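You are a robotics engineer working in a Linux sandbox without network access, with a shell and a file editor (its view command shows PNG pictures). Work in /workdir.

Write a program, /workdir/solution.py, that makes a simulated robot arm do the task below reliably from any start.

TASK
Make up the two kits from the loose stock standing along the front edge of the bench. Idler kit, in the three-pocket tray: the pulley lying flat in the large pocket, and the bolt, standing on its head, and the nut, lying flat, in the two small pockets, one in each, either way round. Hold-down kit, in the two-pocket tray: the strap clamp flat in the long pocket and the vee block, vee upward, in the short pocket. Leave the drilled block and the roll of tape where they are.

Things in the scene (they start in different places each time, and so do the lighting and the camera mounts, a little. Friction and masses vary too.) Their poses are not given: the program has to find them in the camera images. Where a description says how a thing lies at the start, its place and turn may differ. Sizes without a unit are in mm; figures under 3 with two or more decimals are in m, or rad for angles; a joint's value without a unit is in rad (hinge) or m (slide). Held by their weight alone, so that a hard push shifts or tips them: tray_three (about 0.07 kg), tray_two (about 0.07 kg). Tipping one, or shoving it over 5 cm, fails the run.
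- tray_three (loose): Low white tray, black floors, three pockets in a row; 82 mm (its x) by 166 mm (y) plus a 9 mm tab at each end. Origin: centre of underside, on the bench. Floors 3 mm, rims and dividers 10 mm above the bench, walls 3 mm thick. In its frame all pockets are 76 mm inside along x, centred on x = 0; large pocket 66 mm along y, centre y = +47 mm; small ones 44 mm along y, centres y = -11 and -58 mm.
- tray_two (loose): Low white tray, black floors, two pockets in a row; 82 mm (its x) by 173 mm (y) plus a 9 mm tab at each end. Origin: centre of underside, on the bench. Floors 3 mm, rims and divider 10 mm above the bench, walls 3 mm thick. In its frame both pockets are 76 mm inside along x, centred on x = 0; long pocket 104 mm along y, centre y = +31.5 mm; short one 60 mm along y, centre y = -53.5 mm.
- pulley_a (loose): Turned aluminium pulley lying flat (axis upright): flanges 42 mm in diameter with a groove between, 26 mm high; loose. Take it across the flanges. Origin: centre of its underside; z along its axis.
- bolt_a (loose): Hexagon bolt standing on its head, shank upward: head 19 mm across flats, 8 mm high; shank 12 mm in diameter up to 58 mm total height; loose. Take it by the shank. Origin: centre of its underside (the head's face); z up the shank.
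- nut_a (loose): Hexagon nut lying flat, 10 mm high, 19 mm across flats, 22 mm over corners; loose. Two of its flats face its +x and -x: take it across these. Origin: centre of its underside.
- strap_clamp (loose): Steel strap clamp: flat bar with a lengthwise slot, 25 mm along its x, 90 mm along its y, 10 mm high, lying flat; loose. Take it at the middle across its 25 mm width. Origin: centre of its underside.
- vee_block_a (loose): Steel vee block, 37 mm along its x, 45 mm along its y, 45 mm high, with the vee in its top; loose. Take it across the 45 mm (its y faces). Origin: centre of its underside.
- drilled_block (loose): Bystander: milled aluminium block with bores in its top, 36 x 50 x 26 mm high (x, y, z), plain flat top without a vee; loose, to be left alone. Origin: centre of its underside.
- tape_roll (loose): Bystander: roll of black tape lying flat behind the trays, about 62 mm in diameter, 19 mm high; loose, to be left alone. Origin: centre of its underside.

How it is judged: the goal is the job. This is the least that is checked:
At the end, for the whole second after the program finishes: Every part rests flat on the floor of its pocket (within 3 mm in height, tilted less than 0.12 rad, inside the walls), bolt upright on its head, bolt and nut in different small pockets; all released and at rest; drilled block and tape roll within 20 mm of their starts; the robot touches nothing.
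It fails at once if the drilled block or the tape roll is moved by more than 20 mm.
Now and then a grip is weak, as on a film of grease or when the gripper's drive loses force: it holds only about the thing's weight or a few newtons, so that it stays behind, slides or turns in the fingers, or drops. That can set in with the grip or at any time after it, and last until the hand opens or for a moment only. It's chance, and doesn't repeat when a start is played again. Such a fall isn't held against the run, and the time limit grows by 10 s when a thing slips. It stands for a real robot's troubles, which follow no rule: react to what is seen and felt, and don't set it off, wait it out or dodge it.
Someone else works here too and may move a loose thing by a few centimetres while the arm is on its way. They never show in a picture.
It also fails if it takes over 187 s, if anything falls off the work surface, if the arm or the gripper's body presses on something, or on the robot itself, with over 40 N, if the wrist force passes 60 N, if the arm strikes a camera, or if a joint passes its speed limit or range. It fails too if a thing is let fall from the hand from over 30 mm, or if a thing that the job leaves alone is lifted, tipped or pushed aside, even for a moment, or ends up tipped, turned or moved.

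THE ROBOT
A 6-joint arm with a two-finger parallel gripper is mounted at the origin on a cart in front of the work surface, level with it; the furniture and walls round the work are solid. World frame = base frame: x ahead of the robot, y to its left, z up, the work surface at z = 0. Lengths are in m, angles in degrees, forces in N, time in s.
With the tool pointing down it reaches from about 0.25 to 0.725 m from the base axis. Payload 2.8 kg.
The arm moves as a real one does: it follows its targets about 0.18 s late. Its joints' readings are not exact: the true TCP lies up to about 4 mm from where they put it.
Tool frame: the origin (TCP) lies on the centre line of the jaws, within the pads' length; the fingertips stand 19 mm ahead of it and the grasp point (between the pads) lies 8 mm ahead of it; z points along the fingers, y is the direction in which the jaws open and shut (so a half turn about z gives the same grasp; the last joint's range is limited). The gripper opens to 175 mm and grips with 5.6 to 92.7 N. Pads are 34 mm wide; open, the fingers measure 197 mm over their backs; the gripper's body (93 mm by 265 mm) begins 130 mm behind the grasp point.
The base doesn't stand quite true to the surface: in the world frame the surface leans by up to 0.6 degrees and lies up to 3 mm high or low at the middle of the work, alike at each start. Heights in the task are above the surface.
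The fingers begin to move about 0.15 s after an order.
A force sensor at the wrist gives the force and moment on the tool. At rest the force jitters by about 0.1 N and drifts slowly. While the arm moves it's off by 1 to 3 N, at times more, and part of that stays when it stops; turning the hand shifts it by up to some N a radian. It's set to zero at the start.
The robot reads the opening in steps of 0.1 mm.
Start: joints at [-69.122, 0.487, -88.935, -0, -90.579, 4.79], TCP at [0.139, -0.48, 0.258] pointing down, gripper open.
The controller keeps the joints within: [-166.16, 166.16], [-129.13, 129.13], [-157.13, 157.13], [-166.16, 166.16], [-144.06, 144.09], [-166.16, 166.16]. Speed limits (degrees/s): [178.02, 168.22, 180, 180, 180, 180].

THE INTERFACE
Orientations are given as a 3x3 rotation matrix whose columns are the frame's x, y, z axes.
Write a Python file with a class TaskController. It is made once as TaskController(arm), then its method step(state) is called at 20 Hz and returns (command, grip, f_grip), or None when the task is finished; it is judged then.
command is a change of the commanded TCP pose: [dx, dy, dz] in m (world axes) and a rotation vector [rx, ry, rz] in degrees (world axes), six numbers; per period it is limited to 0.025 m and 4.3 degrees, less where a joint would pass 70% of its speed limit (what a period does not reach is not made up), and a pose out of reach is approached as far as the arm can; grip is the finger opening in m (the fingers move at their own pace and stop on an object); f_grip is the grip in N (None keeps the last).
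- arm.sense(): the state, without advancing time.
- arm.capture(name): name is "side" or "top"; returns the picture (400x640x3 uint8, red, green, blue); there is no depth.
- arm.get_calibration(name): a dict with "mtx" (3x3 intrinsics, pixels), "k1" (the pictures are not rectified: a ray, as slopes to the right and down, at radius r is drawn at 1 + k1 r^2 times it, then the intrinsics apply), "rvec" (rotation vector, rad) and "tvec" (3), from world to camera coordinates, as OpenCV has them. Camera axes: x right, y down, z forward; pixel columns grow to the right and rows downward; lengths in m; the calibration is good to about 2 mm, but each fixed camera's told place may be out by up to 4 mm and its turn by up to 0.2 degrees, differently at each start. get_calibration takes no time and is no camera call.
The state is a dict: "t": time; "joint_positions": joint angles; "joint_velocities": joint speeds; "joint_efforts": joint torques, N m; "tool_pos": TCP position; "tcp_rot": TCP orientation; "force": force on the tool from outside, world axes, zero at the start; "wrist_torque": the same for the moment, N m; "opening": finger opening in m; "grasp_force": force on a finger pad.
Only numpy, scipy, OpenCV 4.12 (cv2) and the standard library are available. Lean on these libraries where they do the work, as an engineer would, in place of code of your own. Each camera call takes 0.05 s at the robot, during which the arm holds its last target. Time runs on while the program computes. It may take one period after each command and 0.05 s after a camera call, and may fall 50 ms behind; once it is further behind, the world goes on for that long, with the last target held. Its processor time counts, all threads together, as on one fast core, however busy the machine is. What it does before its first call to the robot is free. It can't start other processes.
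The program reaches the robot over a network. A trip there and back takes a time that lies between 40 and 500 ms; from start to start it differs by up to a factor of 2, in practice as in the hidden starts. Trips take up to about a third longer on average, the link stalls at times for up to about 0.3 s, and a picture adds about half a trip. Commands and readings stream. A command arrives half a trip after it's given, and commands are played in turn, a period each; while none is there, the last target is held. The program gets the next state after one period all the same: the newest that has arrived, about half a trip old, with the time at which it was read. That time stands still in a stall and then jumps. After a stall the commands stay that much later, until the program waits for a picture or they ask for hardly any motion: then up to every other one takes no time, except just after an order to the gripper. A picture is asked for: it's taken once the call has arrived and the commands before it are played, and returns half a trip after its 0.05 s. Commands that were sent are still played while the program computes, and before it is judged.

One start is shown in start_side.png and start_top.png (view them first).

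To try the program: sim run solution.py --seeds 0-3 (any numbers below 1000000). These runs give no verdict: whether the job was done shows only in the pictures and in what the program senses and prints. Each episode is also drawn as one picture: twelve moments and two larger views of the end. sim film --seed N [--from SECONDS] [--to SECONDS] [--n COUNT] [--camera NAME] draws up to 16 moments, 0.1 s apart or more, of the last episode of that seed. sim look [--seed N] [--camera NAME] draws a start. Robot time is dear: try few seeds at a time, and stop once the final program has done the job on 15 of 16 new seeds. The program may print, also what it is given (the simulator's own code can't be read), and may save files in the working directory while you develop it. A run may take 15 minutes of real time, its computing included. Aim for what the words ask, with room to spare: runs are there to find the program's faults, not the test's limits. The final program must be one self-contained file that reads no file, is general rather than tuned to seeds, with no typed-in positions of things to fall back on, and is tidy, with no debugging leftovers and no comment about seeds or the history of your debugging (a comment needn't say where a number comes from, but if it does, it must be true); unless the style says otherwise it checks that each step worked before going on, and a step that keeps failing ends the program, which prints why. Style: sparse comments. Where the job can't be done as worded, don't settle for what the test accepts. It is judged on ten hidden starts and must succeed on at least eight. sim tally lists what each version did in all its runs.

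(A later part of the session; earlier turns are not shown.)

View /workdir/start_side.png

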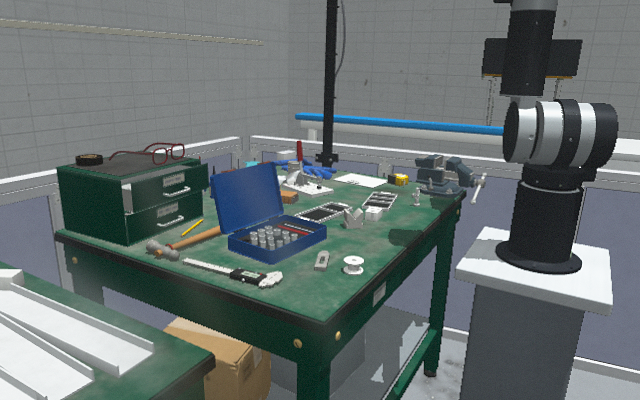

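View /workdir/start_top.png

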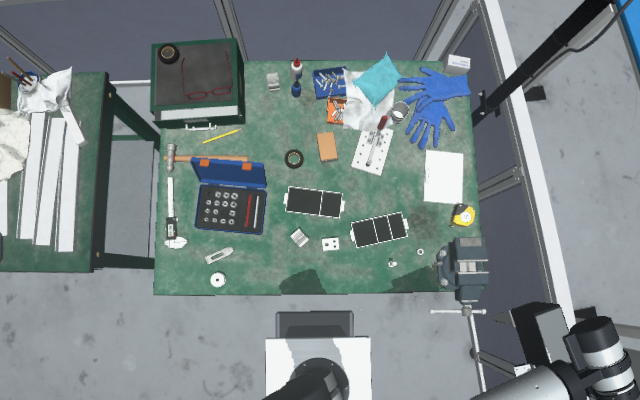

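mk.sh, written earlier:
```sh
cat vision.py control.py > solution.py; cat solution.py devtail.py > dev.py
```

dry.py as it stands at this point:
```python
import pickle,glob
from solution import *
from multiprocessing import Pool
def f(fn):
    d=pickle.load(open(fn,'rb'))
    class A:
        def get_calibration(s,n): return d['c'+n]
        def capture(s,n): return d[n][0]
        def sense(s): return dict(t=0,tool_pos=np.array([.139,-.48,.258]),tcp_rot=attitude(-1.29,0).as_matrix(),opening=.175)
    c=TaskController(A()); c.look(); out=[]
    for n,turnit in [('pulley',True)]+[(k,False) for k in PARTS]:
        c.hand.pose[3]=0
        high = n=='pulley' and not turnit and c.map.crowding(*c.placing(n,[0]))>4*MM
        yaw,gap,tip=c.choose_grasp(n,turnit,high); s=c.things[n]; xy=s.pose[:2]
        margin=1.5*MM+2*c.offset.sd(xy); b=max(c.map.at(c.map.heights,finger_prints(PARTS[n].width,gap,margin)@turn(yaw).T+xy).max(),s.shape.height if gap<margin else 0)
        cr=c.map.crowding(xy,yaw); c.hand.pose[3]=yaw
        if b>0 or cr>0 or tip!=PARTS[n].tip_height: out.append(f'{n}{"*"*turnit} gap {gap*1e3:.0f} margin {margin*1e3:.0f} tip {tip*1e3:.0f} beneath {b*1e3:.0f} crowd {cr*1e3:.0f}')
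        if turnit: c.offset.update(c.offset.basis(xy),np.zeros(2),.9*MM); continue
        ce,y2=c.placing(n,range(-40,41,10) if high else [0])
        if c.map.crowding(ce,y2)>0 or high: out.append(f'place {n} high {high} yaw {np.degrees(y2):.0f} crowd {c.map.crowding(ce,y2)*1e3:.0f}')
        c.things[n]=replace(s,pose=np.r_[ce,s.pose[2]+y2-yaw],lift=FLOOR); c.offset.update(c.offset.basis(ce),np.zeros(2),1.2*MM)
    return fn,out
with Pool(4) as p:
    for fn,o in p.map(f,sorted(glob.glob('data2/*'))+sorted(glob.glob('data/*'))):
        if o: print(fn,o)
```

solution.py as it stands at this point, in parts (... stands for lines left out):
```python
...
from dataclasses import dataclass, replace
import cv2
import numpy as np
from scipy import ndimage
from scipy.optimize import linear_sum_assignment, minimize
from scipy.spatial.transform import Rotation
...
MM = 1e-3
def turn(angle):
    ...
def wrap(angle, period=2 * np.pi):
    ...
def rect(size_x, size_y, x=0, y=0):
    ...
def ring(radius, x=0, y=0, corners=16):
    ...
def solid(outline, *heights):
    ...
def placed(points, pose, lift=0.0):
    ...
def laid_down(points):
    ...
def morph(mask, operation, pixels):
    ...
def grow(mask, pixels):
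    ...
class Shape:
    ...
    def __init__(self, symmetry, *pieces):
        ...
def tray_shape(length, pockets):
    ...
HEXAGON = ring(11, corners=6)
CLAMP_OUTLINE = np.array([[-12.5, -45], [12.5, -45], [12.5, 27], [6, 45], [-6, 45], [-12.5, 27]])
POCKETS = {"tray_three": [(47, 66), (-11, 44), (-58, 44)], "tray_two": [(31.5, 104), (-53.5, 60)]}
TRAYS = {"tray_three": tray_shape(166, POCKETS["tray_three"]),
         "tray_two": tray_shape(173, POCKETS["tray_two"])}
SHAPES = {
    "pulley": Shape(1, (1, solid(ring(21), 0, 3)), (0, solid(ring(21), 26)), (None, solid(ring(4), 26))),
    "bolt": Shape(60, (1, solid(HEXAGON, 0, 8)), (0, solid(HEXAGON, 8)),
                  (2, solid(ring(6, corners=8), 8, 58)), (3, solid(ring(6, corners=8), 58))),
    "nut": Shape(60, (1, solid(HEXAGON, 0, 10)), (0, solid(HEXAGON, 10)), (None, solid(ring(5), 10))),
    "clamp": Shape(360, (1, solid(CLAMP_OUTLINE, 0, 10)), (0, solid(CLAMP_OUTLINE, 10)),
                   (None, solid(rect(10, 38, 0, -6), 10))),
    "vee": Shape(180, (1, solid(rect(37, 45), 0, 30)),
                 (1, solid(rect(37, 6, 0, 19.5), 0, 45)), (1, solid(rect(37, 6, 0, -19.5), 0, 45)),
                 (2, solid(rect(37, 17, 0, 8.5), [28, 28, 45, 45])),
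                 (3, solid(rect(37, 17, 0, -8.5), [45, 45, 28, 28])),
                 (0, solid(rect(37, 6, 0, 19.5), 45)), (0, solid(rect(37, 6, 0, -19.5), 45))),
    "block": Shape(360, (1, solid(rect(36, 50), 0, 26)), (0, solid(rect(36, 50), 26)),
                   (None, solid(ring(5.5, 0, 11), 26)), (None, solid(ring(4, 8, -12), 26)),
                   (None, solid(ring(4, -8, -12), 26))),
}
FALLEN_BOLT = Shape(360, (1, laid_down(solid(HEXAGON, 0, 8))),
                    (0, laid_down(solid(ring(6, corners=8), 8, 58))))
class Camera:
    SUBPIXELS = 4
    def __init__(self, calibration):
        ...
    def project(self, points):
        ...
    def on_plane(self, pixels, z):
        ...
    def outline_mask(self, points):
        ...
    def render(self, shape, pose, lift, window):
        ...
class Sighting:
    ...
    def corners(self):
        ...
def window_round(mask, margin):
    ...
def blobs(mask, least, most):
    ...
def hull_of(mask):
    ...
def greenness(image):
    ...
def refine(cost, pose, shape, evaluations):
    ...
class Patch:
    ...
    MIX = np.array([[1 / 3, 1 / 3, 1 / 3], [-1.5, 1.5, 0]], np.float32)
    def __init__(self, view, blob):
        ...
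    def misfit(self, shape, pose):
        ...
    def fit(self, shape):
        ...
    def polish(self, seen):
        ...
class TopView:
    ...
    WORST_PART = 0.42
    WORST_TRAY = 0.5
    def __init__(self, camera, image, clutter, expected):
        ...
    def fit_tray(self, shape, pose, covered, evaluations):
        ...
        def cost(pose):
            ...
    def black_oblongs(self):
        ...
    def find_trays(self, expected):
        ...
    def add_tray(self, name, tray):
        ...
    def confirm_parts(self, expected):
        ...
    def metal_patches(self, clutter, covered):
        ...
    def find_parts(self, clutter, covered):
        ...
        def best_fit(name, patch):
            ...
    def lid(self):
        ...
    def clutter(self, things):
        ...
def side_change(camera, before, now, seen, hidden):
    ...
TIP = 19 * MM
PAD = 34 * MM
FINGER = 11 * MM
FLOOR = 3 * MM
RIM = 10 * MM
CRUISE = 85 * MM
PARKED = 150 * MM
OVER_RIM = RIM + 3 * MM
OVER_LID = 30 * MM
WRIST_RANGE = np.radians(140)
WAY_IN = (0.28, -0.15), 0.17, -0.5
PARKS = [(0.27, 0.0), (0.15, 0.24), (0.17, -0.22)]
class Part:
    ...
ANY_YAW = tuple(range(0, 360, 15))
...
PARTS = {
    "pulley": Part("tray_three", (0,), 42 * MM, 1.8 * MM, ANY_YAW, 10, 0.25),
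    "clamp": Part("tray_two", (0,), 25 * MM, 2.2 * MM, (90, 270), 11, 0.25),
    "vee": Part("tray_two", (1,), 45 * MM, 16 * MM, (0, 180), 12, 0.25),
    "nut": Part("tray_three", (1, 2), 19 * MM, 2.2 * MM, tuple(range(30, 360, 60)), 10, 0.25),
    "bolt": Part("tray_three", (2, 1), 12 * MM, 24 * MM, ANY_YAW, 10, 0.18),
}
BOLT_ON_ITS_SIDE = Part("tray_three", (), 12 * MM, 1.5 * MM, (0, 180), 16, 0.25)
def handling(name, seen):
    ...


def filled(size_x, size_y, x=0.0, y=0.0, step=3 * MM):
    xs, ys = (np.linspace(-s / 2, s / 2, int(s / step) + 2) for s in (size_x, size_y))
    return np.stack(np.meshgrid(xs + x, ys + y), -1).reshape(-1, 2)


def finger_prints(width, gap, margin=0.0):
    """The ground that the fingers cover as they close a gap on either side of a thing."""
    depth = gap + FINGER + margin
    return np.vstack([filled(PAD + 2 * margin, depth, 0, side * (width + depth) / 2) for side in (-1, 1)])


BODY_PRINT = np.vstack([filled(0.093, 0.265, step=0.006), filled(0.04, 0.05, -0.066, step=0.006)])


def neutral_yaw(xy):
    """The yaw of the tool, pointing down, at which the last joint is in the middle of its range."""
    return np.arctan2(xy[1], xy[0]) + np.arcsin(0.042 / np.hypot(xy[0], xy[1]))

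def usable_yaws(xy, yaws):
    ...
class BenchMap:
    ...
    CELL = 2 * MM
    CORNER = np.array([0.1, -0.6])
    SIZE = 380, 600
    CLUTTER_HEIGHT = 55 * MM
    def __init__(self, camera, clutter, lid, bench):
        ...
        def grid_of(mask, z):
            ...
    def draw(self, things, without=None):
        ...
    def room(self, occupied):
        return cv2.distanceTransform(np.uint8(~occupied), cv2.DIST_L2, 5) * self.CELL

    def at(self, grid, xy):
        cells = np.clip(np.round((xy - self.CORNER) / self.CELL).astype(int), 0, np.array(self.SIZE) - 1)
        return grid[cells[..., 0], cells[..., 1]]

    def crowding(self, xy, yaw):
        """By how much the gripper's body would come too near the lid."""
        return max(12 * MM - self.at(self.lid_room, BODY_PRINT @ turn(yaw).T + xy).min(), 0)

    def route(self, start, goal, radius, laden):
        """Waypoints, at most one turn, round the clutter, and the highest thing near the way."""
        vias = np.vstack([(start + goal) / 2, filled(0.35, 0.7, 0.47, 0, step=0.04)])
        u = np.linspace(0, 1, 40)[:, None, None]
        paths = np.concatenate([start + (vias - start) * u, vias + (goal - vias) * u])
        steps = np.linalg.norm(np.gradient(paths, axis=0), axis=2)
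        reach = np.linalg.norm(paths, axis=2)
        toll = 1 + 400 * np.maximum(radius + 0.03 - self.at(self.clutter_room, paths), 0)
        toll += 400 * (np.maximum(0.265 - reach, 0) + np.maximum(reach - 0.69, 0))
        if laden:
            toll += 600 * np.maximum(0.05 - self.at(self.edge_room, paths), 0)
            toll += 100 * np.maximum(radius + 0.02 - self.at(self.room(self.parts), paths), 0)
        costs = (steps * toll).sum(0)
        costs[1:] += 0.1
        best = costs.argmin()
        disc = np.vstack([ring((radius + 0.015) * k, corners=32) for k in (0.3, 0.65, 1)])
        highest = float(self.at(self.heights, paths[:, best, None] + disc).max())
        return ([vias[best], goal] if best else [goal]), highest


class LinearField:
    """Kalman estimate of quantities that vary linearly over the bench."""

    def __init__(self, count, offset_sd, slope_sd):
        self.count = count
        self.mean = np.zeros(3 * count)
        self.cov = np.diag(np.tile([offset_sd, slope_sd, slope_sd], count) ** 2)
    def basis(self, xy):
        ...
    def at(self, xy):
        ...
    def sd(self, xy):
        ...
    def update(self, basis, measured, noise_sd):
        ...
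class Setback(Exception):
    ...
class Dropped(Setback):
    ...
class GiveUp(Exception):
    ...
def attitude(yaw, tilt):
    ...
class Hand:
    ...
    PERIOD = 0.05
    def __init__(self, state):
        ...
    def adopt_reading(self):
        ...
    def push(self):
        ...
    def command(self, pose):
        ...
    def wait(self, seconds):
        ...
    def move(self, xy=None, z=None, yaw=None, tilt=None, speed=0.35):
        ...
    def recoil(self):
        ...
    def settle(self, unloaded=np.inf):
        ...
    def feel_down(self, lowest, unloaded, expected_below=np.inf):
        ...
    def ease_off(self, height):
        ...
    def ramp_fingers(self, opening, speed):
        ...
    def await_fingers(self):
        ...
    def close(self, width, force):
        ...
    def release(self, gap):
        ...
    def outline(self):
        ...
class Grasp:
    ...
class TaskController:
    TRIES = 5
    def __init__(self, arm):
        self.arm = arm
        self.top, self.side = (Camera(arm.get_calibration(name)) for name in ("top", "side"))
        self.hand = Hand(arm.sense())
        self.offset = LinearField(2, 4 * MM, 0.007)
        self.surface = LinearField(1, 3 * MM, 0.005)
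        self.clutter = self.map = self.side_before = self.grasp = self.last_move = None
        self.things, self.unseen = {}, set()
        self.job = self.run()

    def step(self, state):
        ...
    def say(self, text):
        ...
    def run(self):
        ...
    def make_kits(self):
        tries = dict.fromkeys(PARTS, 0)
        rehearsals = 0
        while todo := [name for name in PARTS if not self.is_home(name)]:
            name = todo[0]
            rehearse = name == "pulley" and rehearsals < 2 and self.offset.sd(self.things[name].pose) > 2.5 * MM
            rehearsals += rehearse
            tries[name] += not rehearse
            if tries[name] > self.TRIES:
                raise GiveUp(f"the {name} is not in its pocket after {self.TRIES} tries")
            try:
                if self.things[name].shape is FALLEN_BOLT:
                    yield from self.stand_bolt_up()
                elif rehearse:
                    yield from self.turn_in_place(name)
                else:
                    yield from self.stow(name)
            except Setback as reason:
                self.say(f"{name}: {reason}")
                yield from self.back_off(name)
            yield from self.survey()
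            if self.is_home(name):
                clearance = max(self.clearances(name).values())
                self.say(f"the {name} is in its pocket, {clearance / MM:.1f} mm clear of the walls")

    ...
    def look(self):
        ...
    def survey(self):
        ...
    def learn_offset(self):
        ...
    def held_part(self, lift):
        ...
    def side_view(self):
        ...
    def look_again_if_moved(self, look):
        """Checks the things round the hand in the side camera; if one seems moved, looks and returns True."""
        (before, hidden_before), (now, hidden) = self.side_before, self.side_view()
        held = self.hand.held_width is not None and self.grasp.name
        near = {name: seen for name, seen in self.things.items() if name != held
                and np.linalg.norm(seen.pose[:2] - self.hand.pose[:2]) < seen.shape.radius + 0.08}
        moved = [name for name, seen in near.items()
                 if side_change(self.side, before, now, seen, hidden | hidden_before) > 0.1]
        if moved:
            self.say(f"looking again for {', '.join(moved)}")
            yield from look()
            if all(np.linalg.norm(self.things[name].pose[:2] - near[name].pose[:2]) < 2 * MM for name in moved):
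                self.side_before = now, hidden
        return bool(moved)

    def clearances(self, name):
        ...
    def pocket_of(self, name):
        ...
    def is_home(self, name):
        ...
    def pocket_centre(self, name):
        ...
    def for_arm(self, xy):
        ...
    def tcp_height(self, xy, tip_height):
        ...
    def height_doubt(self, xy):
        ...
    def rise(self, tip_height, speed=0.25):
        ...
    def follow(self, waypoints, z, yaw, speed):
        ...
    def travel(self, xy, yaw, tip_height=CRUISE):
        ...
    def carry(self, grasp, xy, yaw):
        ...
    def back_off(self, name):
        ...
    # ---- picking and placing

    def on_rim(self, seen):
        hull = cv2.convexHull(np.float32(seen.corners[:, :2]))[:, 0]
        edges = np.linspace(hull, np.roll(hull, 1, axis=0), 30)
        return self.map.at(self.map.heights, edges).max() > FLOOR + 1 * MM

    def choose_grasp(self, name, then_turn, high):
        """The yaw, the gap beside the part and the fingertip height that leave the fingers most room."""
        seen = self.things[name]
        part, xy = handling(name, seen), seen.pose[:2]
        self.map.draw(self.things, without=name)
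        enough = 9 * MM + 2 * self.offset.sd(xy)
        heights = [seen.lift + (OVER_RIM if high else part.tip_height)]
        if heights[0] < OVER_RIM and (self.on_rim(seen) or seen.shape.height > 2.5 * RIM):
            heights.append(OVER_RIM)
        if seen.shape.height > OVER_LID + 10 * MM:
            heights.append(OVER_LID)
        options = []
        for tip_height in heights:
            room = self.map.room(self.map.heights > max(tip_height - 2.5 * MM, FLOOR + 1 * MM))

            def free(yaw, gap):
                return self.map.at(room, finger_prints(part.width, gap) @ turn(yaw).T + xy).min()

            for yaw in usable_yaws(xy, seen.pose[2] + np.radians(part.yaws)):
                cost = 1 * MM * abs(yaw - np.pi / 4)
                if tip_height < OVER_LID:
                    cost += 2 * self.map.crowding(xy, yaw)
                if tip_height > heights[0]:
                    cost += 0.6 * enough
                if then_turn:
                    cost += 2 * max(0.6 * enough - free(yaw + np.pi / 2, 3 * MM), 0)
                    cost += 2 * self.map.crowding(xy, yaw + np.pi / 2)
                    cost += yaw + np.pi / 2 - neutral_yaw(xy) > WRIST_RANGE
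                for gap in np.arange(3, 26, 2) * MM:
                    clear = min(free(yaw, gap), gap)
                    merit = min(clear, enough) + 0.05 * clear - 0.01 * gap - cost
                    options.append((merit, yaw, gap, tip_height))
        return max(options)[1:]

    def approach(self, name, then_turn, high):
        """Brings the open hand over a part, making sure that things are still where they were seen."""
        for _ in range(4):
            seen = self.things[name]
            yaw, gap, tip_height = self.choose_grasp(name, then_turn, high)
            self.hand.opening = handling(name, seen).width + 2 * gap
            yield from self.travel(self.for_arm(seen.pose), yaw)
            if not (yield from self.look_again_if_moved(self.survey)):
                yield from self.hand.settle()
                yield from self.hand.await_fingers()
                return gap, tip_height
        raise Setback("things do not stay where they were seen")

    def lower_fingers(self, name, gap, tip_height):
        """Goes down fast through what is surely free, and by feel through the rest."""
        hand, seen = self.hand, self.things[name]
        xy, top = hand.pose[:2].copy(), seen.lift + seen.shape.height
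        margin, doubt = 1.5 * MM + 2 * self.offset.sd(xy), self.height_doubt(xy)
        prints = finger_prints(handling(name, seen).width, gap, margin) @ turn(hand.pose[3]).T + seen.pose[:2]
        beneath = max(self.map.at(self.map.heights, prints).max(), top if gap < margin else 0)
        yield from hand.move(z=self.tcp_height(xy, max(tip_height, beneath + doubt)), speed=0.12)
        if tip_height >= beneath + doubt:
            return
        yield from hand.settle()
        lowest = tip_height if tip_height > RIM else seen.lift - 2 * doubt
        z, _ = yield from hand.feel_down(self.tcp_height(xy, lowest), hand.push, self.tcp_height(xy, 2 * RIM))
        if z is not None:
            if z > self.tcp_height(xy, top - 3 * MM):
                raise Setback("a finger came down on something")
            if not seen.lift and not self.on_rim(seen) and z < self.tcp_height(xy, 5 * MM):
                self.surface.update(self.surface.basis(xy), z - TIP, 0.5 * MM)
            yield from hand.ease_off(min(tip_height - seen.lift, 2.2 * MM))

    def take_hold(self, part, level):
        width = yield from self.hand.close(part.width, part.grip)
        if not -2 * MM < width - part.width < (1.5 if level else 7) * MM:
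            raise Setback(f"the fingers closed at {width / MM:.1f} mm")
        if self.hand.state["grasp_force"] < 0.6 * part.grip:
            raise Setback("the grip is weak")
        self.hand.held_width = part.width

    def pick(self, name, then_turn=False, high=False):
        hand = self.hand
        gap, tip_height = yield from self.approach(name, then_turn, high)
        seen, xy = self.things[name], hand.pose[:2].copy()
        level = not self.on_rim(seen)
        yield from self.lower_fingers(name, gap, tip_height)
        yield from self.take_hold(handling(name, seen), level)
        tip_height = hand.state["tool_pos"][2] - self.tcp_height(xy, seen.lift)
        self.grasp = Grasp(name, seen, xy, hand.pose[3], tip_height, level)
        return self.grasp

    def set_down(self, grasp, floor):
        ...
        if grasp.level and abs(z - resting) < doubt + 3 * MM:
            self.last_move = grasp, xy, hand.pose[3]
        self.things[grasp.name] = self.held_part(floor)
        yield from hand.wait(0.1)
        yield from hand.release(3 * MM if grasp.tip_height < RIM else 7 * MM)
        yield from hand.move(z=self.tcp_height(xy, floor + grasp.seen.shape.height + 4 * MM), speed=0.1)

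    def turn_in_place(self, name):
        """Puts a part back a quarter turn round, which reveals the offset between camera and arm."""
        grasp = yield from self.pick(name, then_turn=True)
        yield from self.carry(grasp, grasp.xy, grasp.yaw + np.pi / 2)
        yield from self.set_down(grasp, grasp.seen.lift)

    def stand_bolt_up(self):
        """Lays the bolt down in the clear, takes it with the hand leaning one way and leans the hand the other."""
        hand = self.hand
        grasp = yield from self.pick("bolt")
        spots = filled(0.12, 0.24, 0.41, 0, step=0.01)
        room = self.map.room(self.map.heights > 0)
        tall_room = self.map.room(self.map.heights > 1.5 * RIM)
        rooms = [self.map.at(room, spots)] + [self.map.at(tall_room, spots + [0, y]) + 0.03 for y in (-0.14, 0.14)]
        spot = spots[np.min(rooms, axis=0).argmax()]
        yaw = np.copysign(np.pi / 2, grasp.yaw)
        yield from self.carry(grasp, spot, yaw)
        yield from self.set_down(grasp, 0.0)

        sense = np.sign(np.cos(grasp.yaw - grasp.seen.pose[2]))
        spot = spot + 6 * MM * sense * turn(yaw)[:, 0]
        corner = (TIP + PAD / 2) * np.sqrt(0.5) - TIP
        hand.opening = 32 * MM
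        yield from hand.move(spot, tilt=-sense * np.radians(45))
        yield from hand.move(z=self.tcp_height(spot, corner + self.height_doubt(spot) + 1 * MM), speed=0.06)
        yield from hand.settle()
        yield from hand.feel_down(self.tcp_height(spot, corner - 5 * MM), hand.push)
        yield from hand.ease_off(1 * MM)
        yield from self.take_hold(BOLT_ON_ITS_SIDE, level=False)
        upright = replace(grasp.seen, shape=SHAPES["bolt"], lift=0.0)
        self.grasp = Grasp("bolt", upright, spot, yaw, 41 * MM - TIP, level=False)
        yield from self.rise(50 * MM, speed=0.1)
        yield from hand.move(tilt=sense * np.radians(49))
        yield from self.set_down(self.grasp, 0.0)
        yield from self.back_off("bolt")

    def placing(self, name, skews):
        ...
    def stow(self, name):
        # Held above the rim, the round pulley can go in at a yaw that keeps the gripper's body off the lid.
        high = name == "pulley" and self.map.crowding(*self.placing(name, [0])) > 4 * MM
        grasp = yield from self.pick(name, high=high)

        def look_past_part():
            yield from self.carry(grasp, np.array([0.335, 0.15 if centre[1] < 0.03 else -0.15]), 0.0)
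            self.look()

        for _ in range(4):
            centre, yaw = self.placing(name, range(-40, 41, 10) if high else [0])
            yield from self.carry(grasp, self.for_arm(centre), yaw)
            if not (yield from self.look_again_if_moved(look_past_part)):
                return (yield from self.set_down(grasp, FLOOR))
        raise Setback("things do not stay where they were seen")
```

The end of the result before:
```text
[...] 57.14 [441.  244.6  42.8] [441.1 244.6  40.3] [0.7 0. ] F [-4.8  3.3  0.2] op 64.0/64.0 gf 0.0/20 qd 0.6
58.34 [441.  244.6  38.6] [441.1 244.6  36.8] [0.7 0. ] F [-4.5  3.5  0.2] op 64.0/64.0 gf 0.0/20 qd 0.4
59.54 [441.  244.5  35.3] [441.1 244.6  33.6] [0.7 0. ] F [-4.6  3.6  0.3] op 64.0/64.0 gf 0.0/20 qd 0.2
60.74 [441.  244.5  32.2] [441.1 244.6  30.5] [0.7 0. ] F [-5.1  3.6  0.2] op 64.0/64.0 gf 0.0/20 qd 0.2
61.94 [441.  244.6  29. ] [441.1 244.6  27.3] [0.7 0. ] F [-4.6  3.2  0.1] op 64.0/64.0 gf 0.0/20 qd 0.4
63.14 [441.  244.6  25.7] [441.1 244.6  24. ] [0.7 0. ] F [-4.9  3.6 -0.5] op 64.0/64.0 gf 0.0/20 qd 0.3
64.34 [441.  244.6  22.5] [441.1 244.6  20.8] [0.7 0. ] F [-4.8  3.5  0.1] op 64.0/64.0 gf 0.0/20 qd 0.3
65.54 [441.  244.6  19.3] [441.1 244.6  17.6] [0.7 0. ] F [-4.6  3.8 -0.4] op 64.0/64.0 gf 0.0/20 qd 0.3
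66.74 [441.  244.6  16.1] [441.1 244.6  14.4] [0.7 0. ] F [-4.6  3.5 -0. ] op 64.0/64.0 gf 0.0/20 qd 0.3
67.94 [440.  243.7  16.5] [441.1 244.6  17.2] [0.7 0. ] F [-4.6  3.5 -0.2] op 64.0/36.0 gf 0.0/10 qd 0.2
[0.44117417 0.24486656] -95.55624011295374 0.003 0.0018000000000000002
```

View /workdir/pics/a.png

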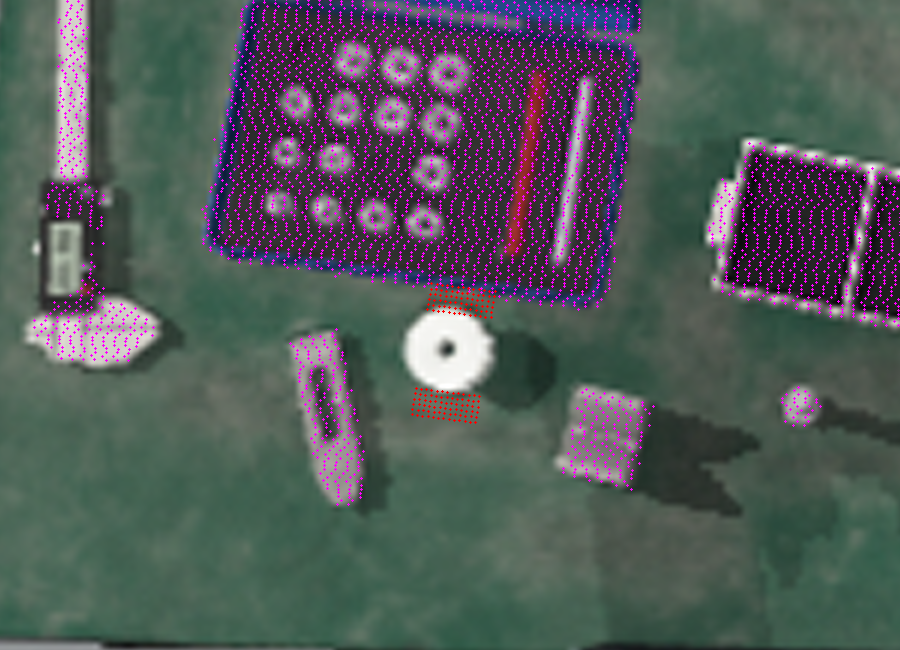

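```bash
cd /workdir; python3 - <<'E'
def between(s,a,b,new):
    i=s.index(a); j=s.index(b,i) if b else len(s); return s[:i]+new+s[j:]
def rep(s,a,b):
    assert a in s,a
    return s.replace(a,b)
s=open('control.py').read()
s=rep(s,"hidden | hidden_before) > 0.1]","hidden | hidden_before) > 0.07]")
s=between(s,"def finger_prints","BODY_PRINT",'''def finger_prints(width, gap):
    """The ground that the fingers cover as they close a gap on either side of a thing."""
    return np.vstack([filled(PAD, gap + FINGER, 0, side * (width + gap + FINGER) / 2) for side in (-1, 1)])


''')
s=rep(s,"    def crowding(",'''    def highest_near(self, points, margin):
        disc = np.vstack([ring(margin * k, corners=32) for k in (0.3, 0.65, 1)])
        return float(self.at(self.heights, points[:, None] + disc).max())

    def crowding(''')
s=between(s,"        disc = np.vstack([ring((radius","class LinearField","        return ([vias[best], goal] if best else [goal]), self.highest_near(paths[:, best], radius + 0.015)\n\n\n")
s=rep(s,"handling(name, seen).width, gap, margin)","handling(name, seen).width, gap)")
s=rep(s,"self.map.at(self.map.heights, prints).max()","self.map.highest_near(prints, margin)")
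s=between(s,"    def choose_grasp","    def approach",'''    def choose_grasp(self, name, high):
        """The yaw, the gap beside the part and the fingertip height that leave the fingers most room."""
        seen = self.things[name]
        part, xy = handling(name, seen), seen.pose[:2]
        self.map.draw(self.things, without=name)
        enough = 9 * MM + 2 * self.offset.sd(xy)
        heights = [seen.lift + (OVER_RIM if high else part.tip_height)]
        if heights[0] < OVER_RIM and (self.on_rim(seen) or seen.shape.height > 2.5 * RIM):
            heights.append(OVER_RIM)
        if seen.shape.height > OVER_LID + 10 * MM:
            heights.append(OVER_LID)
        options = []
        for tip_height in heights:
            room = self.map.room(self.map.heights > max(tip_height - 2.5 * MM, FLOOR + 1 * MM))
            for yaw in usable_yaws(xy, seen.pose[2] + np.radians(part.yaws)):
                cost = 0.5 * MM * abs(yaw - np.pi / 4)
                cost += 0.6 * enough * (tip_height > heights[0])
                cost += 2 * self.map.crowding(xy, yaw) * (tip_height < OVER_LID)
                cost += 5 * MM * sum(abs(wrap(yaw - bad, np.pi)) < 0.4 for bad in self.blocked_yaws[name])
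                for gap in np.arange(3, 26) * MM:
                    clear = min(self.map.at(room, finger_prints(part.width, gap) @ turn(yaw).T + xy).min(), gap)
                    merit = min(clear, enough) + 0.05 * clear - 0.01 * gap - cost
                    options.append((merit, yaw, gap, tip_height))
        return max(options)[1:]

''')
s=s.replace("name, then_turn, high","name, high").replace("then_turn=False, ","")
s=rep(s,'''                raise Setback("a finger came''','''                self.blocked_yaws[name].append(hand.pose[3])
                raise Setback("a finger came''')
s=rep(s,"        self.job = self.run()","        self.blocked_yaws = {name: [] for name in PARTS}\n        self.job = self.run()")
s=between(s,"    def turn_in_place","    def stand_bolt_up",'''    def rehearse(self, name):
        """Puts a part down in the clear, a quarter turn round, which reveals the offset between camera and arm."""
        grasp = yield from self.pick(name)
        spots = np.vstack([grasp.xy, filled(0.25, 0.76, 0.46, 0.02, step=0.01)])
        room = np.minimum(self.map.at(self.map.room(self.map.heights > 0), spots), self.map.at(self.map.lid_room, spots) - 0.1)
        costs = np.linalg.norm(spots - grasp.xy, axis=1) + 20 * np.maximum(0.062 - room, 0)
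        spot = spots[costs.argmin()]
        yaw = min(usable_yaws(spot, grasp.yaw + np.array([0.5, -0.5]) * np.pi), key=lambda y: abs(y - grasp.yaw))
        yield from self.carry(grasp, spot, yaw)
        yield from self.set_down(grasp, 0.0)

''')
s=rep(s,"        room = np.minimum(self.map.at(self.map.room(self.map.heights > 0), spots), self.map.at(self.map.lid_room, spots) - 0.1)\n","        room = self.map.at(np.minimum(self.map.room(self.map.heights > 0), self.map.lid_room - 0.09), spots)\n")
s=rep(s,"self.turn_in_place(name)","self.rehearse(name)").replace("pose) > 2.5 * MM","pose) > 3 * MM").replace("rehearsals < 2","rehearsals < 3")
open('control.py','w').write(s)
s=open('dry.py').read()
s=s.replace("c.choose_grasp(n,turnit,high)","c.choose_grasp(n,high)").replace("c.map.at(c.map.heights,finger_prints(PARTS[n].width,gap,margin)@turn(yaw).T+xy).max()","c.map.highest_near(finger_prints(PARTS[n].width,gap)@turn(yaw).T+xy,margin)")
s=s.replace("        if turnit: c.off","""        if turnit:
            spots = np.vstack([xy, filled(0.25, 0.76, 0.46, 0.02, step=0.01)]); room = c.map.at(np.minimum(c.map.room(c.map.heights > 0), c.map.lid_room - 0.09), spots)
            k=(np.linalg.norm(spots - xy, axis=1) + 20 * np.maximum(0.062 - room, 0)).argmin()
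            if np.linalg.norm(spots[k]-xy)>.06 or room[k]<.06: out.append(f'spot {spots[k].round(2)} moved {np.linalg.norm(spots[k]-xy):.2f} room {room[k]:.3f}')
        if turnit: c.off""")
open('dry.py','w').write(s)
E
sh mk.sh; OMP_NUM_THREADS=1 python3 dry.py | tr -d "[]'" | tr ',' '\n' | grep -v -e 'place' -e 'tip .. beneath 10 crowd 0'; awk 'length>120' solution.py; sim run dev.py --seeds 23 | grep -v -e 'clear of'
```

```text
data2/q102452.pkl vee gap 13 margin 4 tip 30 beneath 0 crowd 40
data2/q2084596.pkl spot 0.41 0.25 moved 0.00 room 0.060
data2/q3169757.pkl spot 0.39 0.02 moved 0.09 room 0.065
data2/q3985325.pkl spot 0.35 0.08 moved 0.13 room 0.062
data2/q5536764.pkl vee gap 25 margin 3 tip 30 beneath 0 crowd 6
data2/q6268454.pkl pulley gap 25 margin 3 tip 13 beneath 0 crowd 0
data/p18.pkl spot 0.43 0.11 moved 0.07 room 0.065
data/p4.pkl spot 0.44 0.08 moved 0.07 room 0.064
data/p9.pkl vee gap 22 margin 3 tip 30 beneath 0 crowd 14
seed 23: ran (132.24 s, 1.4 s of it while the program computed)
  peaks (forces smoothed over 0.04 s; joint_speed as a share of its limit): {'wrist_N': 16.12, 'joint_speed': 0.49}; upsets: ['pulley_a was moved 27 mm at 3.9 s']
  printed:
    logs/r32323.pkl
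       0.0 s  look moved={} missing= worst=0.17
            change ['pulley'] 0.56
            change ['clamp'] 0.08
            change ['vee'] 0.04
       4.9 s  looking again for pulley, clamp
       7.2 s  look moved={'pulley': [21.3, 16.3]} missing= worst=0.15
      22.9 s  picked pulley w=42.0 F=10.0 tip=1.9 yaw=-5
      34.6 s  look moved={'pulley': [3.1, -5.3]} missing= worst=0.18
             pulley in pocket [-199.5  128.1] yaw 17.5 offset [ 3.3 -1.8] surf [-2.9 -0.6 -2.1]
      43.3 s  picked pulley w=42.0 F=10.0 tip=2.3 yaw=97
      57.3 s  look moved={'pulley': [-0.6, -2.0]} missing= worst=0.18
             pulley in pocket [-0.1 -2.3] yaw -2.5 offset [ 2.4 -3.1] surf [-3.1 -2.4 -1.3]
      63.1 s  picked clamp w=25.0 F=11.0 tip=2.5 yaw=15
      76.7 s  look moved={'clamp': [-1.3, 0.7]} missing= worst=0.16
             clamp in pocket [-1.9  0.8] yaw 0.0 offset [ 0.5 -3.1] surf [-3.1 -2.4 -1.4]
      82.1 s  picked vee w=45.0 F=11.9 tip=16.3 yaw=78
      94.5 s  look moved={} missing= worst=0.18
             vee in pocket [ 0.2 -0.3] yaw 89.8 offset [ 0.1 -3.3] surf [-3.1 -2.3 -1.2]
     103.4 s  picked nut w=19.0 F=10.0 tip=2.4 yaw=97
     113.9 s  look moved={} missing= worst=0.09
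             nut in pocket [ 0. -1.] yaw 0.4 offset [ 1.7 -2.9] surf [-3.1 -2.9 -1.5]
     119.2 s  picked bolt w=12.0 F=10.0 tip=24.3 yaw=40
     129.2 s  look moved={} missing= worst=0.05
             bolt in pocket [ 0.  -0.4] yaw -73.8 offset [ 1.5 -3. ] surf [-3.1 -3.  -1.5]
     129.2 s  both kits are made up
seed 23 drawn, picture: /workdir/pics/film_102_23.png
1 run
```

```bash
cd /workdir; sed -n '1,/^# -* planning/p' solution.py | sed -n '60,400p'; wc -l solution.py; python3 - <<'E'
import ast,re,collections
src=open('/workdir/solution.py').read(); c=collections.Counter(re.findall(r'\w+',src))
for n in ast.walk(ast.parse(src)):
    nm=getattr(n,'name',None) or (n.id if isinstance(n,ast.Name) else n.attr if isinstance(n,ast.Attribute) and isinstance(n.ctx,ast.Store) else None)
    if nm and c[nm]==1 and not (isinstance(n,ast.Name) and isinstance(n.ctx,ast.Load)): print('once:',nm)
E
```

```text
    def __init__(self, symmetry, *pieces):
        self.symmetry = np.radians(symmetry)
        self.shades = [shade for shade, _ in pieces]
        self.points = np.vstack([corners for _, corners in pieces])
        ends = np.cumsum([len(corners) for _, corners in pieces])
        self.slices = [slice(a, b) for a, b in zip(np.r_[0, ends], ends)]
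        self.height = self.points[:, 2].max()
        self.span = np.ptp(self.points, axis=0)
        self.middle = self.points[:, :2].min(0) + self.span[:2] / 2
        self.radius = np.linalg.norm(self.points[:, :2], axis=1).max()


def tray_shape(length, pockets):
    return Shape(360, (0, solid(rect(36, length + 18), 8)), (0, solid(rect(82, length), 10)),
                 *[(1, solid(rect(76, size, 0, y), 10)) for y, size in pockets])


HEXAGON = ring(11, corners=6)
CLAMP_OUTLINE = np.array([[-12.5, -45], [12.5, -45], [12.5, 27], [6, 45], [-6, 45], [-12.5, 27]])
POCKETS = {"tray_three": [(47, 66), (-11, 44), (-58, 44)], "tray_two": [(31.5, 104), (-53.5, 60)]}
TRAYS = {"tray_three": tray_shape(166, POCKETS["tray_three"]),
         "tray_two": tray_shape(173, POCKETS["tray_two"])}
SHAPES = {
    "pulley": Shape(1, (1, solid(ring(21), 0, 3)), (0, solid(ring(21), 26)), (None, solid(ring(4), 26))),
    "bolt": Shape(60, (1, solid(HEXAGON, 0, 8)), (0, solid(HEXAGON, 8)),
                  (2, solid(ring(6, corners=8), 8, 58)), (3, solid(ring(6, corners=8), 58))),
    "nut": Shape(60, (1, solid(HEXAGON, 0, 10)), (0, solid(HEXAGON, 10)), (None, solid(ring(5), 10))),
    "clamp": Shape(360, (1, solid(CLAMP_OUTLINE, 0, 10)), (0, solid(CLAMP_OUTLINE, 10)),
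                   (None, solid(rect(10, 38, 0, -6), 10))),
    "vee": Shape(180, (1, solid(rect(37, 45), 0, 30)),
                 (1, solid(rect(37, 6, 0, 19.5), 0, 45)), (1, solid(rect(37, 6, 0, -19.5), 0, 45)),
                 (2, solid(rect(37, 17, 0, 8.5), [28, 28, 45, 45])),
                 (3, solid(rect(37, 17, 0, -8.5), [45, 45, 28, 28])),
                 (0, solid(rect(37, 6, 0, 19.5), 45)), (0, solid(rect(37, 6, 0, -19.5), 45))),
    "block": Shape(360, (1, solid(rect(36, 50), 0, 26)), (0, solid(rect(36, 50), 26)),
                   (None, solid(ring(5.5, 0, 11), 26)), (None, solid(ring(4, 8, -12), 26)),
                   (None, solid(ring(4, -8, -12), 26))),
}
FALLEN_BOLT = Shape(360, (1, laid_down(solid(HEXAGON, 0, 8))),
                    (0, laid_down(solid(ring(6, corners=8), 8, 58))))


# ---------------------------------------------------------------- vision

class Camera:
    SUBPIXELS = 4

    def __init__(self, calibration):
        self.mtx = np.asarray(calibration["mtx"], float)
        self.k1 = float(calibration["k1"])
        self.rot = cv2.Rodrigues(np.asarray(calibration["rvec"], float))[0]
        self.tvec = np.asarray(calibration["tvec"], float).ravel()
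        self.centre = -self.rot.T @ self.tvec

    def project(self, points):
        p = points @ self.rot.T + self.tvec
        ray = p[:, :2] / p[:, 2:]
        ray *= 1 + self.k1 * (ray ** 2).sum(1, keepdims=True)
        return ray * self.mtx.diagonal()[:2] + self.mtx[:2, 2]

    def on_plane(self, pixels, z):
        pixels = np.asarray(pixels, float).reshape(-1, 1, 2)
        slopes = cv2.undistortPoints(pixels, self.mtx, np.array([self.k1, 0, 0, 0]))[:, 0]
        rays = np.c_[slopes, np.ones(len(slopes))] @ self.rot
        return self.centre[:2] + rays[:, :2] * (z - self.centre[2]) / rays[:, 2:]

    def outline_mask(self, points):
        mask = np.zeros((400, 640), np.uint8)
        cv2.fillConvexPoly(mask, cv2.convexHull(np.int32(np.round(self.project(points) * 16))), 1, shift=4)
        return mask > 0

    def render(self, shape, pose, lift, window):
        """The share of each pixel of a window that each of the four shades covers."""
        rows, cols = window
        size = cols.stop - cols.start, rows.stop - rows.start
        n = self.SUBPIXELS
        pixels = self.project(placed(shape.points, pose, lift)) - [cols.start, rows.start]
        pixels = np.int32(np.round(((pixels + 0.5) * n - 0.5) * 16))
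        canvas = np.zeros((size[1] * n, size[0] * n, 4), np.uint8)
        for shade, piece in zip(shape.shades, shape.slices):
            colour = [255 * (shade == k) for k in range(4)]
            cv2.fillConvexPoly(canvas, cv2.convexHull(pixels[piece]), colour, shift=4)
        cover = cv2.resize(canvas, size, interpolation=cv2.INTER_AREA).astype(np.float32) / 255
        return cv2.GaussianBlur(cover, (3, 3), 0.5)


@dataclass
class Sighting:
    shape: Shape
    pose: np.ndarray
    lift: float
    misfit: float

    @property
    def corners(self):
        return placed(self.shape.points, self.pose, self.lift)


def window_round(mask, margin):
    x, y, w, h = cv2.boundingRect(mask.astype(np.uint8))
    return (slice(max(y - margin, 0), min(y + h + margin, mask.shape[0])),
            slice(max(x - margin, 0), min(x + w + margin, mask.shape[1])))


def blobs(mask, least, most):
    count, labels, stats, _ = cv2.connectedComponentsWithStats(mask.astype(np.uint8))
    return [labels == k for k in range(1, count) if least <= stats[k, cv2.CC_STAT_AREA] <= most]


def hull_of(mask):
    hull = cv2.convexHull(cv2.findNonZero(np.uint8(mask)))
    return cv2.fillConvexPoly(np.zeros(mask.shape, np.uint8), hull, 1) > 0


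def greenness(image):
    r, g, b = cv2.split(image.astype(np.float32))
    return (2 * g - r - b) / (2 * g + 10)


def refine(cost, pose, shape, evaluations):
    scale = np.array([2 * MM, 2 * MM, min(2.5 * MM / shape.radius, 0.3)])
    result = minimize(lambda u: cost(pose + u * scale), np.zeros(3), method="Nelder-Mead",
                      options={"initial_simplex": np.vstack([np.eye(3), -np.ones(3)]) * 0.7,
                               "maxfev": evaluations, "xatol": 0.05, "fatol": np.inf})
    return result.fun, pose + result.x * scale


class Patch:
    """A blob and its surroundings, to be explained as a grey shape on the inpainted background."""
    MIX = np.array([[1 / 3, 1 / 3, 1 / 3], [-1.5, 1.5, 0]], np.float32)

    def __init__(self, view, blob):
        self.camera = view.camera
        self.window = window_round(blob, 7)
        self.pixels = np.argwhere(blob)[:, ::-1]
        self.lift = 3 * MM if view.tray_mask[blob].mean() > 0.5 else 0.0
        blob, rims, image = blob[self.window], view.rims[self.window], view.image[self.window]
        hull = hull_of(blob)
        behind = cv2.inpaint(np.ascontiguousarray(image), np.uint8(grow(hull, 3) | rims), 2, cv2.INPAINT_TELEA)
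        behind[view.tray_mask[self.window]] = view.floor_colour
        self.used = ~rims.ravel()
        self.seen = image.reshape(-1, 3)[self.used] @ self.MIX.T
        self.behind = behind.reshape(-1, 3)[self.used] @ self.MIX.T
        metal = np.median(image[blob] @ self.MIX.T, axis=0)
        self.tint = metal / metal[0]
        self.dimmest = metal[0] * np.array([0.8, 0.3, 0.3, 0.5])
        self.inside = grow(hull, 1).ravel()[self.used]
        self.unexplained = ((self.seen - self.behind) ** 2).sum(1)
        self.contrast = self.unexplained[self.inside].sum()
        self.faintness = (0.15 * self.behind[self.inside, 0].mean()) ** 2 / self.unexplained[self.inside].mean()

    def misfit(self, shape, pose):
        """0 for a shape that explains the blob fully, 1 for one that explains none of it."""
        cover = self.camera.render(shape, pose, self.lift, self.window).reshape(-1, 4)[self.used]
        rest = self.seen - self.behind * (1 - cover.sum(1, keepdims=True))
        shades = np.linalg.solve(cover.T @ cover + 0.01 * np.eye(4), cover.T @ rest[:, 0])
        rest -= np.outer(cover @ np.clip(shades, self.dimmest, 270), self.tint)
        rest = (rest ** 2).sum(1)
        spill = np.maximum(rest - self.unexplained, 0)
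        return np.where(self.inside, rest, spill).sum() / self.contrast

    def fit(self, shape):
        """The best pose of a shape, or None if the blob's size rules it out."""
        points = self.camera.on_plane(self.pixels, self.lift + 0.6 * shape.height)
        centre, sides, angle = cv2.minAreaRect(np.float32(points))
        if not 0.5 * shape.span[:2].max() < max(sides) + 3 * MM < 1.2 * np.linalg.norm(shape.span):
            return None
        step = np.radians(15 if shape.symmetry < np.pi / 2 else 90)
        yaws = np.radians(angle) + np.arange(0, shape.symmetry - 1e-6, step)
        starts = [np.r_[centre - turn(yaw) @ shape.middle, yaw] for yaw in yaws]
        cost = lambda pose: self.misfit(shape, pose)
        tries = [refine(cost, pose, shape, 20) for pose in sorted(starts, key=cost)[:2]]
        misfit, pose = min(tries, key=lambda t: t[0])
        return Sighting(shape, pose, self.lift, misfit)

    def polish(self, seen):
        misfit, pose = refine(lambda p: self.misfit(seen.shape, p), seen.pose, seen.shape, 80)
        return Sighting(seen.shape, pose, self.lift, misfit)


class TopView:
    """One picture from above, and the trays and parts found in it."""
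    WORST_PART = 0.42
    WORST_TRAY = 0.5

    def __init__(self, camera, image, clutter, expected):
        self.camera, self.image = camera, image
        smooth = cv2.GaussianBlur(image.astype(np.float32), (0, 0), 0.8)
        r, g, b = cv2.split(smooth)
        self.green = greenness(smooth)
        self.bare = (self.green > 0.03) & (b < g) & (r < 1.1 * g)
        ahead = camera.outline_mask(solid(rect(700, 1100, 590, 0), 0))
        sure = morph(self.bare & (self.green > 0.1) & ahead, cv2.MORPH_OPEN, 1)
        self.bench = hull_of(sum(blobs(sure, 400, np.inf)))
        self.level = np.median(g[sure])
        self.bare &= (g > 0.56 * self.level) | (g - r > 0.15 * g)
        self.tray_mask, self.rims = np.zeros_like(sure), np.zeros_like(sure)
        self.floor_colour = np.zeros(3)
        self.things = {}
        self.find_trays(expected)
        self.find_parts(clutter, self.confirm_parts(expected))

    def fit_tray(self, shape, pose, covered, evaluations):
        window = window_round(self.camera.outline_mask(placed(shape.points, pose)), 4)
        used = ~covered[window]
        grey = self.image[window][..., 1][used] / self.level

        def cost(pose):
            cover = self.camera.render(shape, pose, 0, window)[used]
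            return np.hypot(grey - 1 - 0.8 * cover[:, 0] + 0.65 * cover[:, 1], 0.25).mean()

        misfit, pose = refine(cost, pose, shape, evaluations)
        return Sighting(shape, pose, 0.0, misfit)

    def black_oblongs(self):
        """Poses of tray-sized black areas, under several thresholds to allow for haze and shadow."""
        poses = []
        for brightest, greenest in ((0.4, 0.15), (0.6, 0.07), (0.6, 0.13), (0.72, 0.1)):
            black = (self.image[..., 1] < brightest * self.level) & (self.green < greenest) & self.bench
            for blob in blobs(morph(morph(black, cv2.MORPH_OPEN, 1), cv2.MORPH_CLOSE, 2), 400, 2000):
                points = self.camera.on_plane(np.argwhere(blob)[:, ::-1], 8 * MM)
                centre, sides, angle = cv2.minAreaRect(np.float32(points))
                new = all(np.linalg.norm(pose[:2] - centre) > 3 * MM for pose in poses)
                if new and 60 * MM < min(sides) < 95 * MM and 140 * MM < max(sides) < 190 * MM:
                    poses.append(np.r_[centre, np.radians(angle) + (np.pi / 2 if sides[0] > sides[1] else 0)])
        return poses

    def find_trays(self, expected):
        covered = np.zeros_like(self.bench)
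        for name in SHAPES.keys() & expected.keys():
            covered |= self.camera.outline_mask(expected[name].corners)
        guesses = [(name, pose + [0, 0, flip])
                   for pose in self.black_oblongs() for name in TRAYS for flip in (0, np.pi)
                   if name not in expected or np.linalg.norm(pose[:2] - expected[name].pose[:2]) < 0.09]
        guesses += [(name, expected[name].pose) for name in TRAYS if name in expected]
        fits = [(name, self.fit_tray(TRAYS[name], pose, covered, 12)) for name, pose in guesses]
        for name, seen in sorted(fits, key=lambda fit: fit[1].misfit):
            taken = any(np.linalg.norm(seen.pose[:2] - other.pose[:2]) < 0.06 for other in self.things.values())
            if name not in self.things and not taken and seen.misfit < self.WORST_TRAY:
                self.add_tray(name, self.fit_tray(seen.shape, seen.pose, covered, 70))

    def add_tray(self, name, tray):
        self.things[name] = tray
        window = window_round(self.camera.outline_mask(tray.corners), 3)
        cover = self.camera.render(tray.shape, tray.pose, 0, window)
        self.rims[window] |= grow(cover[..., 0] > 0.3, 1)
        self.tray_mask[window] |= cover[..., 1] > 0.5
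        self.floor_colour = np.median(self.image[self.tray_mask], axis=0)

    def confirm_parts(self, expected):
        """Accepts the parts that stand where they are expected, and returns the pixels they cover."""
        covered = np.zeros_like(self.bench)
        for name in SHAPES.keys() & expected.keys():
            outline = self.camera.outline_mask(expected[name].corners)
            if (outline & ~self.rims).sum() < 15:
                continue
            patch = Patch(self, outline & ~self.rims)
            seen = patch.polish(expected[name])
            shift = np.linalg.norm(seen.corners - expected[name].corners, axis=1).mean()
            if seen.misfit + patch.faintness < 0.33 and shift < 4.5 * MM and patch.tint[1] < 0.12:
                self.things[name] = seen
                covered |= grow(self.camera.outline_mask(seen.corners), 1)
        return covered

    def metal_patches(self, clutter, covered):
        """Bright grey blobs in reach, each with a penalty for not standing free on the bench or a tray."""
        grey = self.image[..., 1]
        trays = self.tray_mask | self.rims
        around = cv2.medianBlur(np.where(trays | ~self.bench, np.uint8(self.level), grey), 31).astype(np.float32)
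        around[self.tray_mask] = 0.55 * self.level
        neutral = (greenness(self.image) < 0.06) & (np.ptp(self.image, axis=2) < 0.2 * grey)
        neutral &= self.bench & ~self.rims & ~covered
        ground = self.bare | trays | covered
        if clutter is not None:
            neutral, ground = neutral & ~clutter, ~clutter & self.bench
        metal = neutral & (grey > 1.15 * around)
        shaded_face = neutral & (grey > np.where(self.tray_mask, 1.0, 0.6) * around)
        metal = morph(metal, cv2.MORPH_CLOSE, 1) | (morph(metal, cv2.MORPH_CLOSE, 4) & (shaded_face | self.rims))
        found = []
        for group in blobs(grow(metal, 1), 25, 560):
            blob = group & metal
            free = ground[grow(blob, 4) & ~grow(blob, 2)].mean()
            place = self.camera.on_plane(np.argwhere(blob).mean(0)[::-1], 0)
            if blob.sum() >= 12 and free > 0.6 and np.linalg.norm(place) < 0.73:
                patch = Patch(self, blob)
                if patch.faintness < 0.6:
                    found.append((patch, 0.7 * (1 - free) + 0.3 * patch.faintness))
        return found

    def find_parts(self, clutter, covered):
        """Shares out the remaining blobs among the remaining parts."""
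        names = [name for name in SHAPES if name not in self.things]
        if not names:
            return
        patches = self.metal_patches(clutter, covered)

        def best_fit(name, patch):
            fits = [patch.fit(SHAPES[name]), patch.fit(FALLEN_BOLT) if name == "bolt" else None]
            return min(filter(None, fits), key=lambda seen: seen.misfit, default=None)

        fits = [[best_fit(name, patch) for patch, _ in patches] for name in names]
        costs = np.array([[min(fit.misfit + penalty, 0.6) if fit else 0.6
                           for fit, (_, penalty) in zip(row, patches)] for row in fits])
        for i, j in zip(*linear_sum_assignment(costs)):
            if fits[i][j]:
                seen = patches[j][0].polish(fits[i][j])
                if seen.misfit + patches[j][1] < self.WORST_PART:
                    self.things[names[i]] = seen

    def lid(self):
        """Broad blue areas: the socket case's open lid reaches above the underside of the gripper's body."""
        return morph(self.image[..., 2] > 1.25 * self.image[..., 1], cv2.MORPH_OPEN, 3) & self.bench

    def clutter(self, things):
        """Pixels that show neither the bare bench nor a thing that was recognised."""
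        other = ~self.bare & morph(self.bench, cv2.MORPH_ERODE, 2)
        for seen in things.values():
            other &= ~grow(self.camera.outline_mask(seen.corners), 3)
        stands_out = np.abs(self.image.max(2) - self.level) > 0.35 * self.level
        stands_out |= self.image[..., 2] > self.image[..., 1]
        clutter = np.zeros_like(other)
        for blob in blobs(morph(morph(other, cv2.MORPH_CLOSE, 1), cv2.MORPH_OPEN, 1), 100, np.inf):
            if stands_out[blob].mean() > 0.25:
                clutter |= blob
        return ndimage.binary_fill_holes(clutter)


def side_change(camera, before, now, seen, hidden):
    """The share of a thing's picture that has changed colour, which a shadow does not bring about."""
    outline = camera.outline_mask(seen.corners)
    window = window_round(outline, 8)
    light = np.minimum(before[window][..., 1], now[window][..., 1])
    area = grow(outline[window], 3) & (light > 25) & ~hidden[window]
    if area.sum() < 30:
        return 0.0
    change = cv2.GaussianBlur(greenness(now[window]) - greenness(before[window]), (0, 0), 0.9)
    return (np.abs(change[area]) > 0.035 + 1.8 / light[area]).mean()


# ---------------------------------------------------------------- planning
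1114 solution.py
once: TaskController
once: numpy
```

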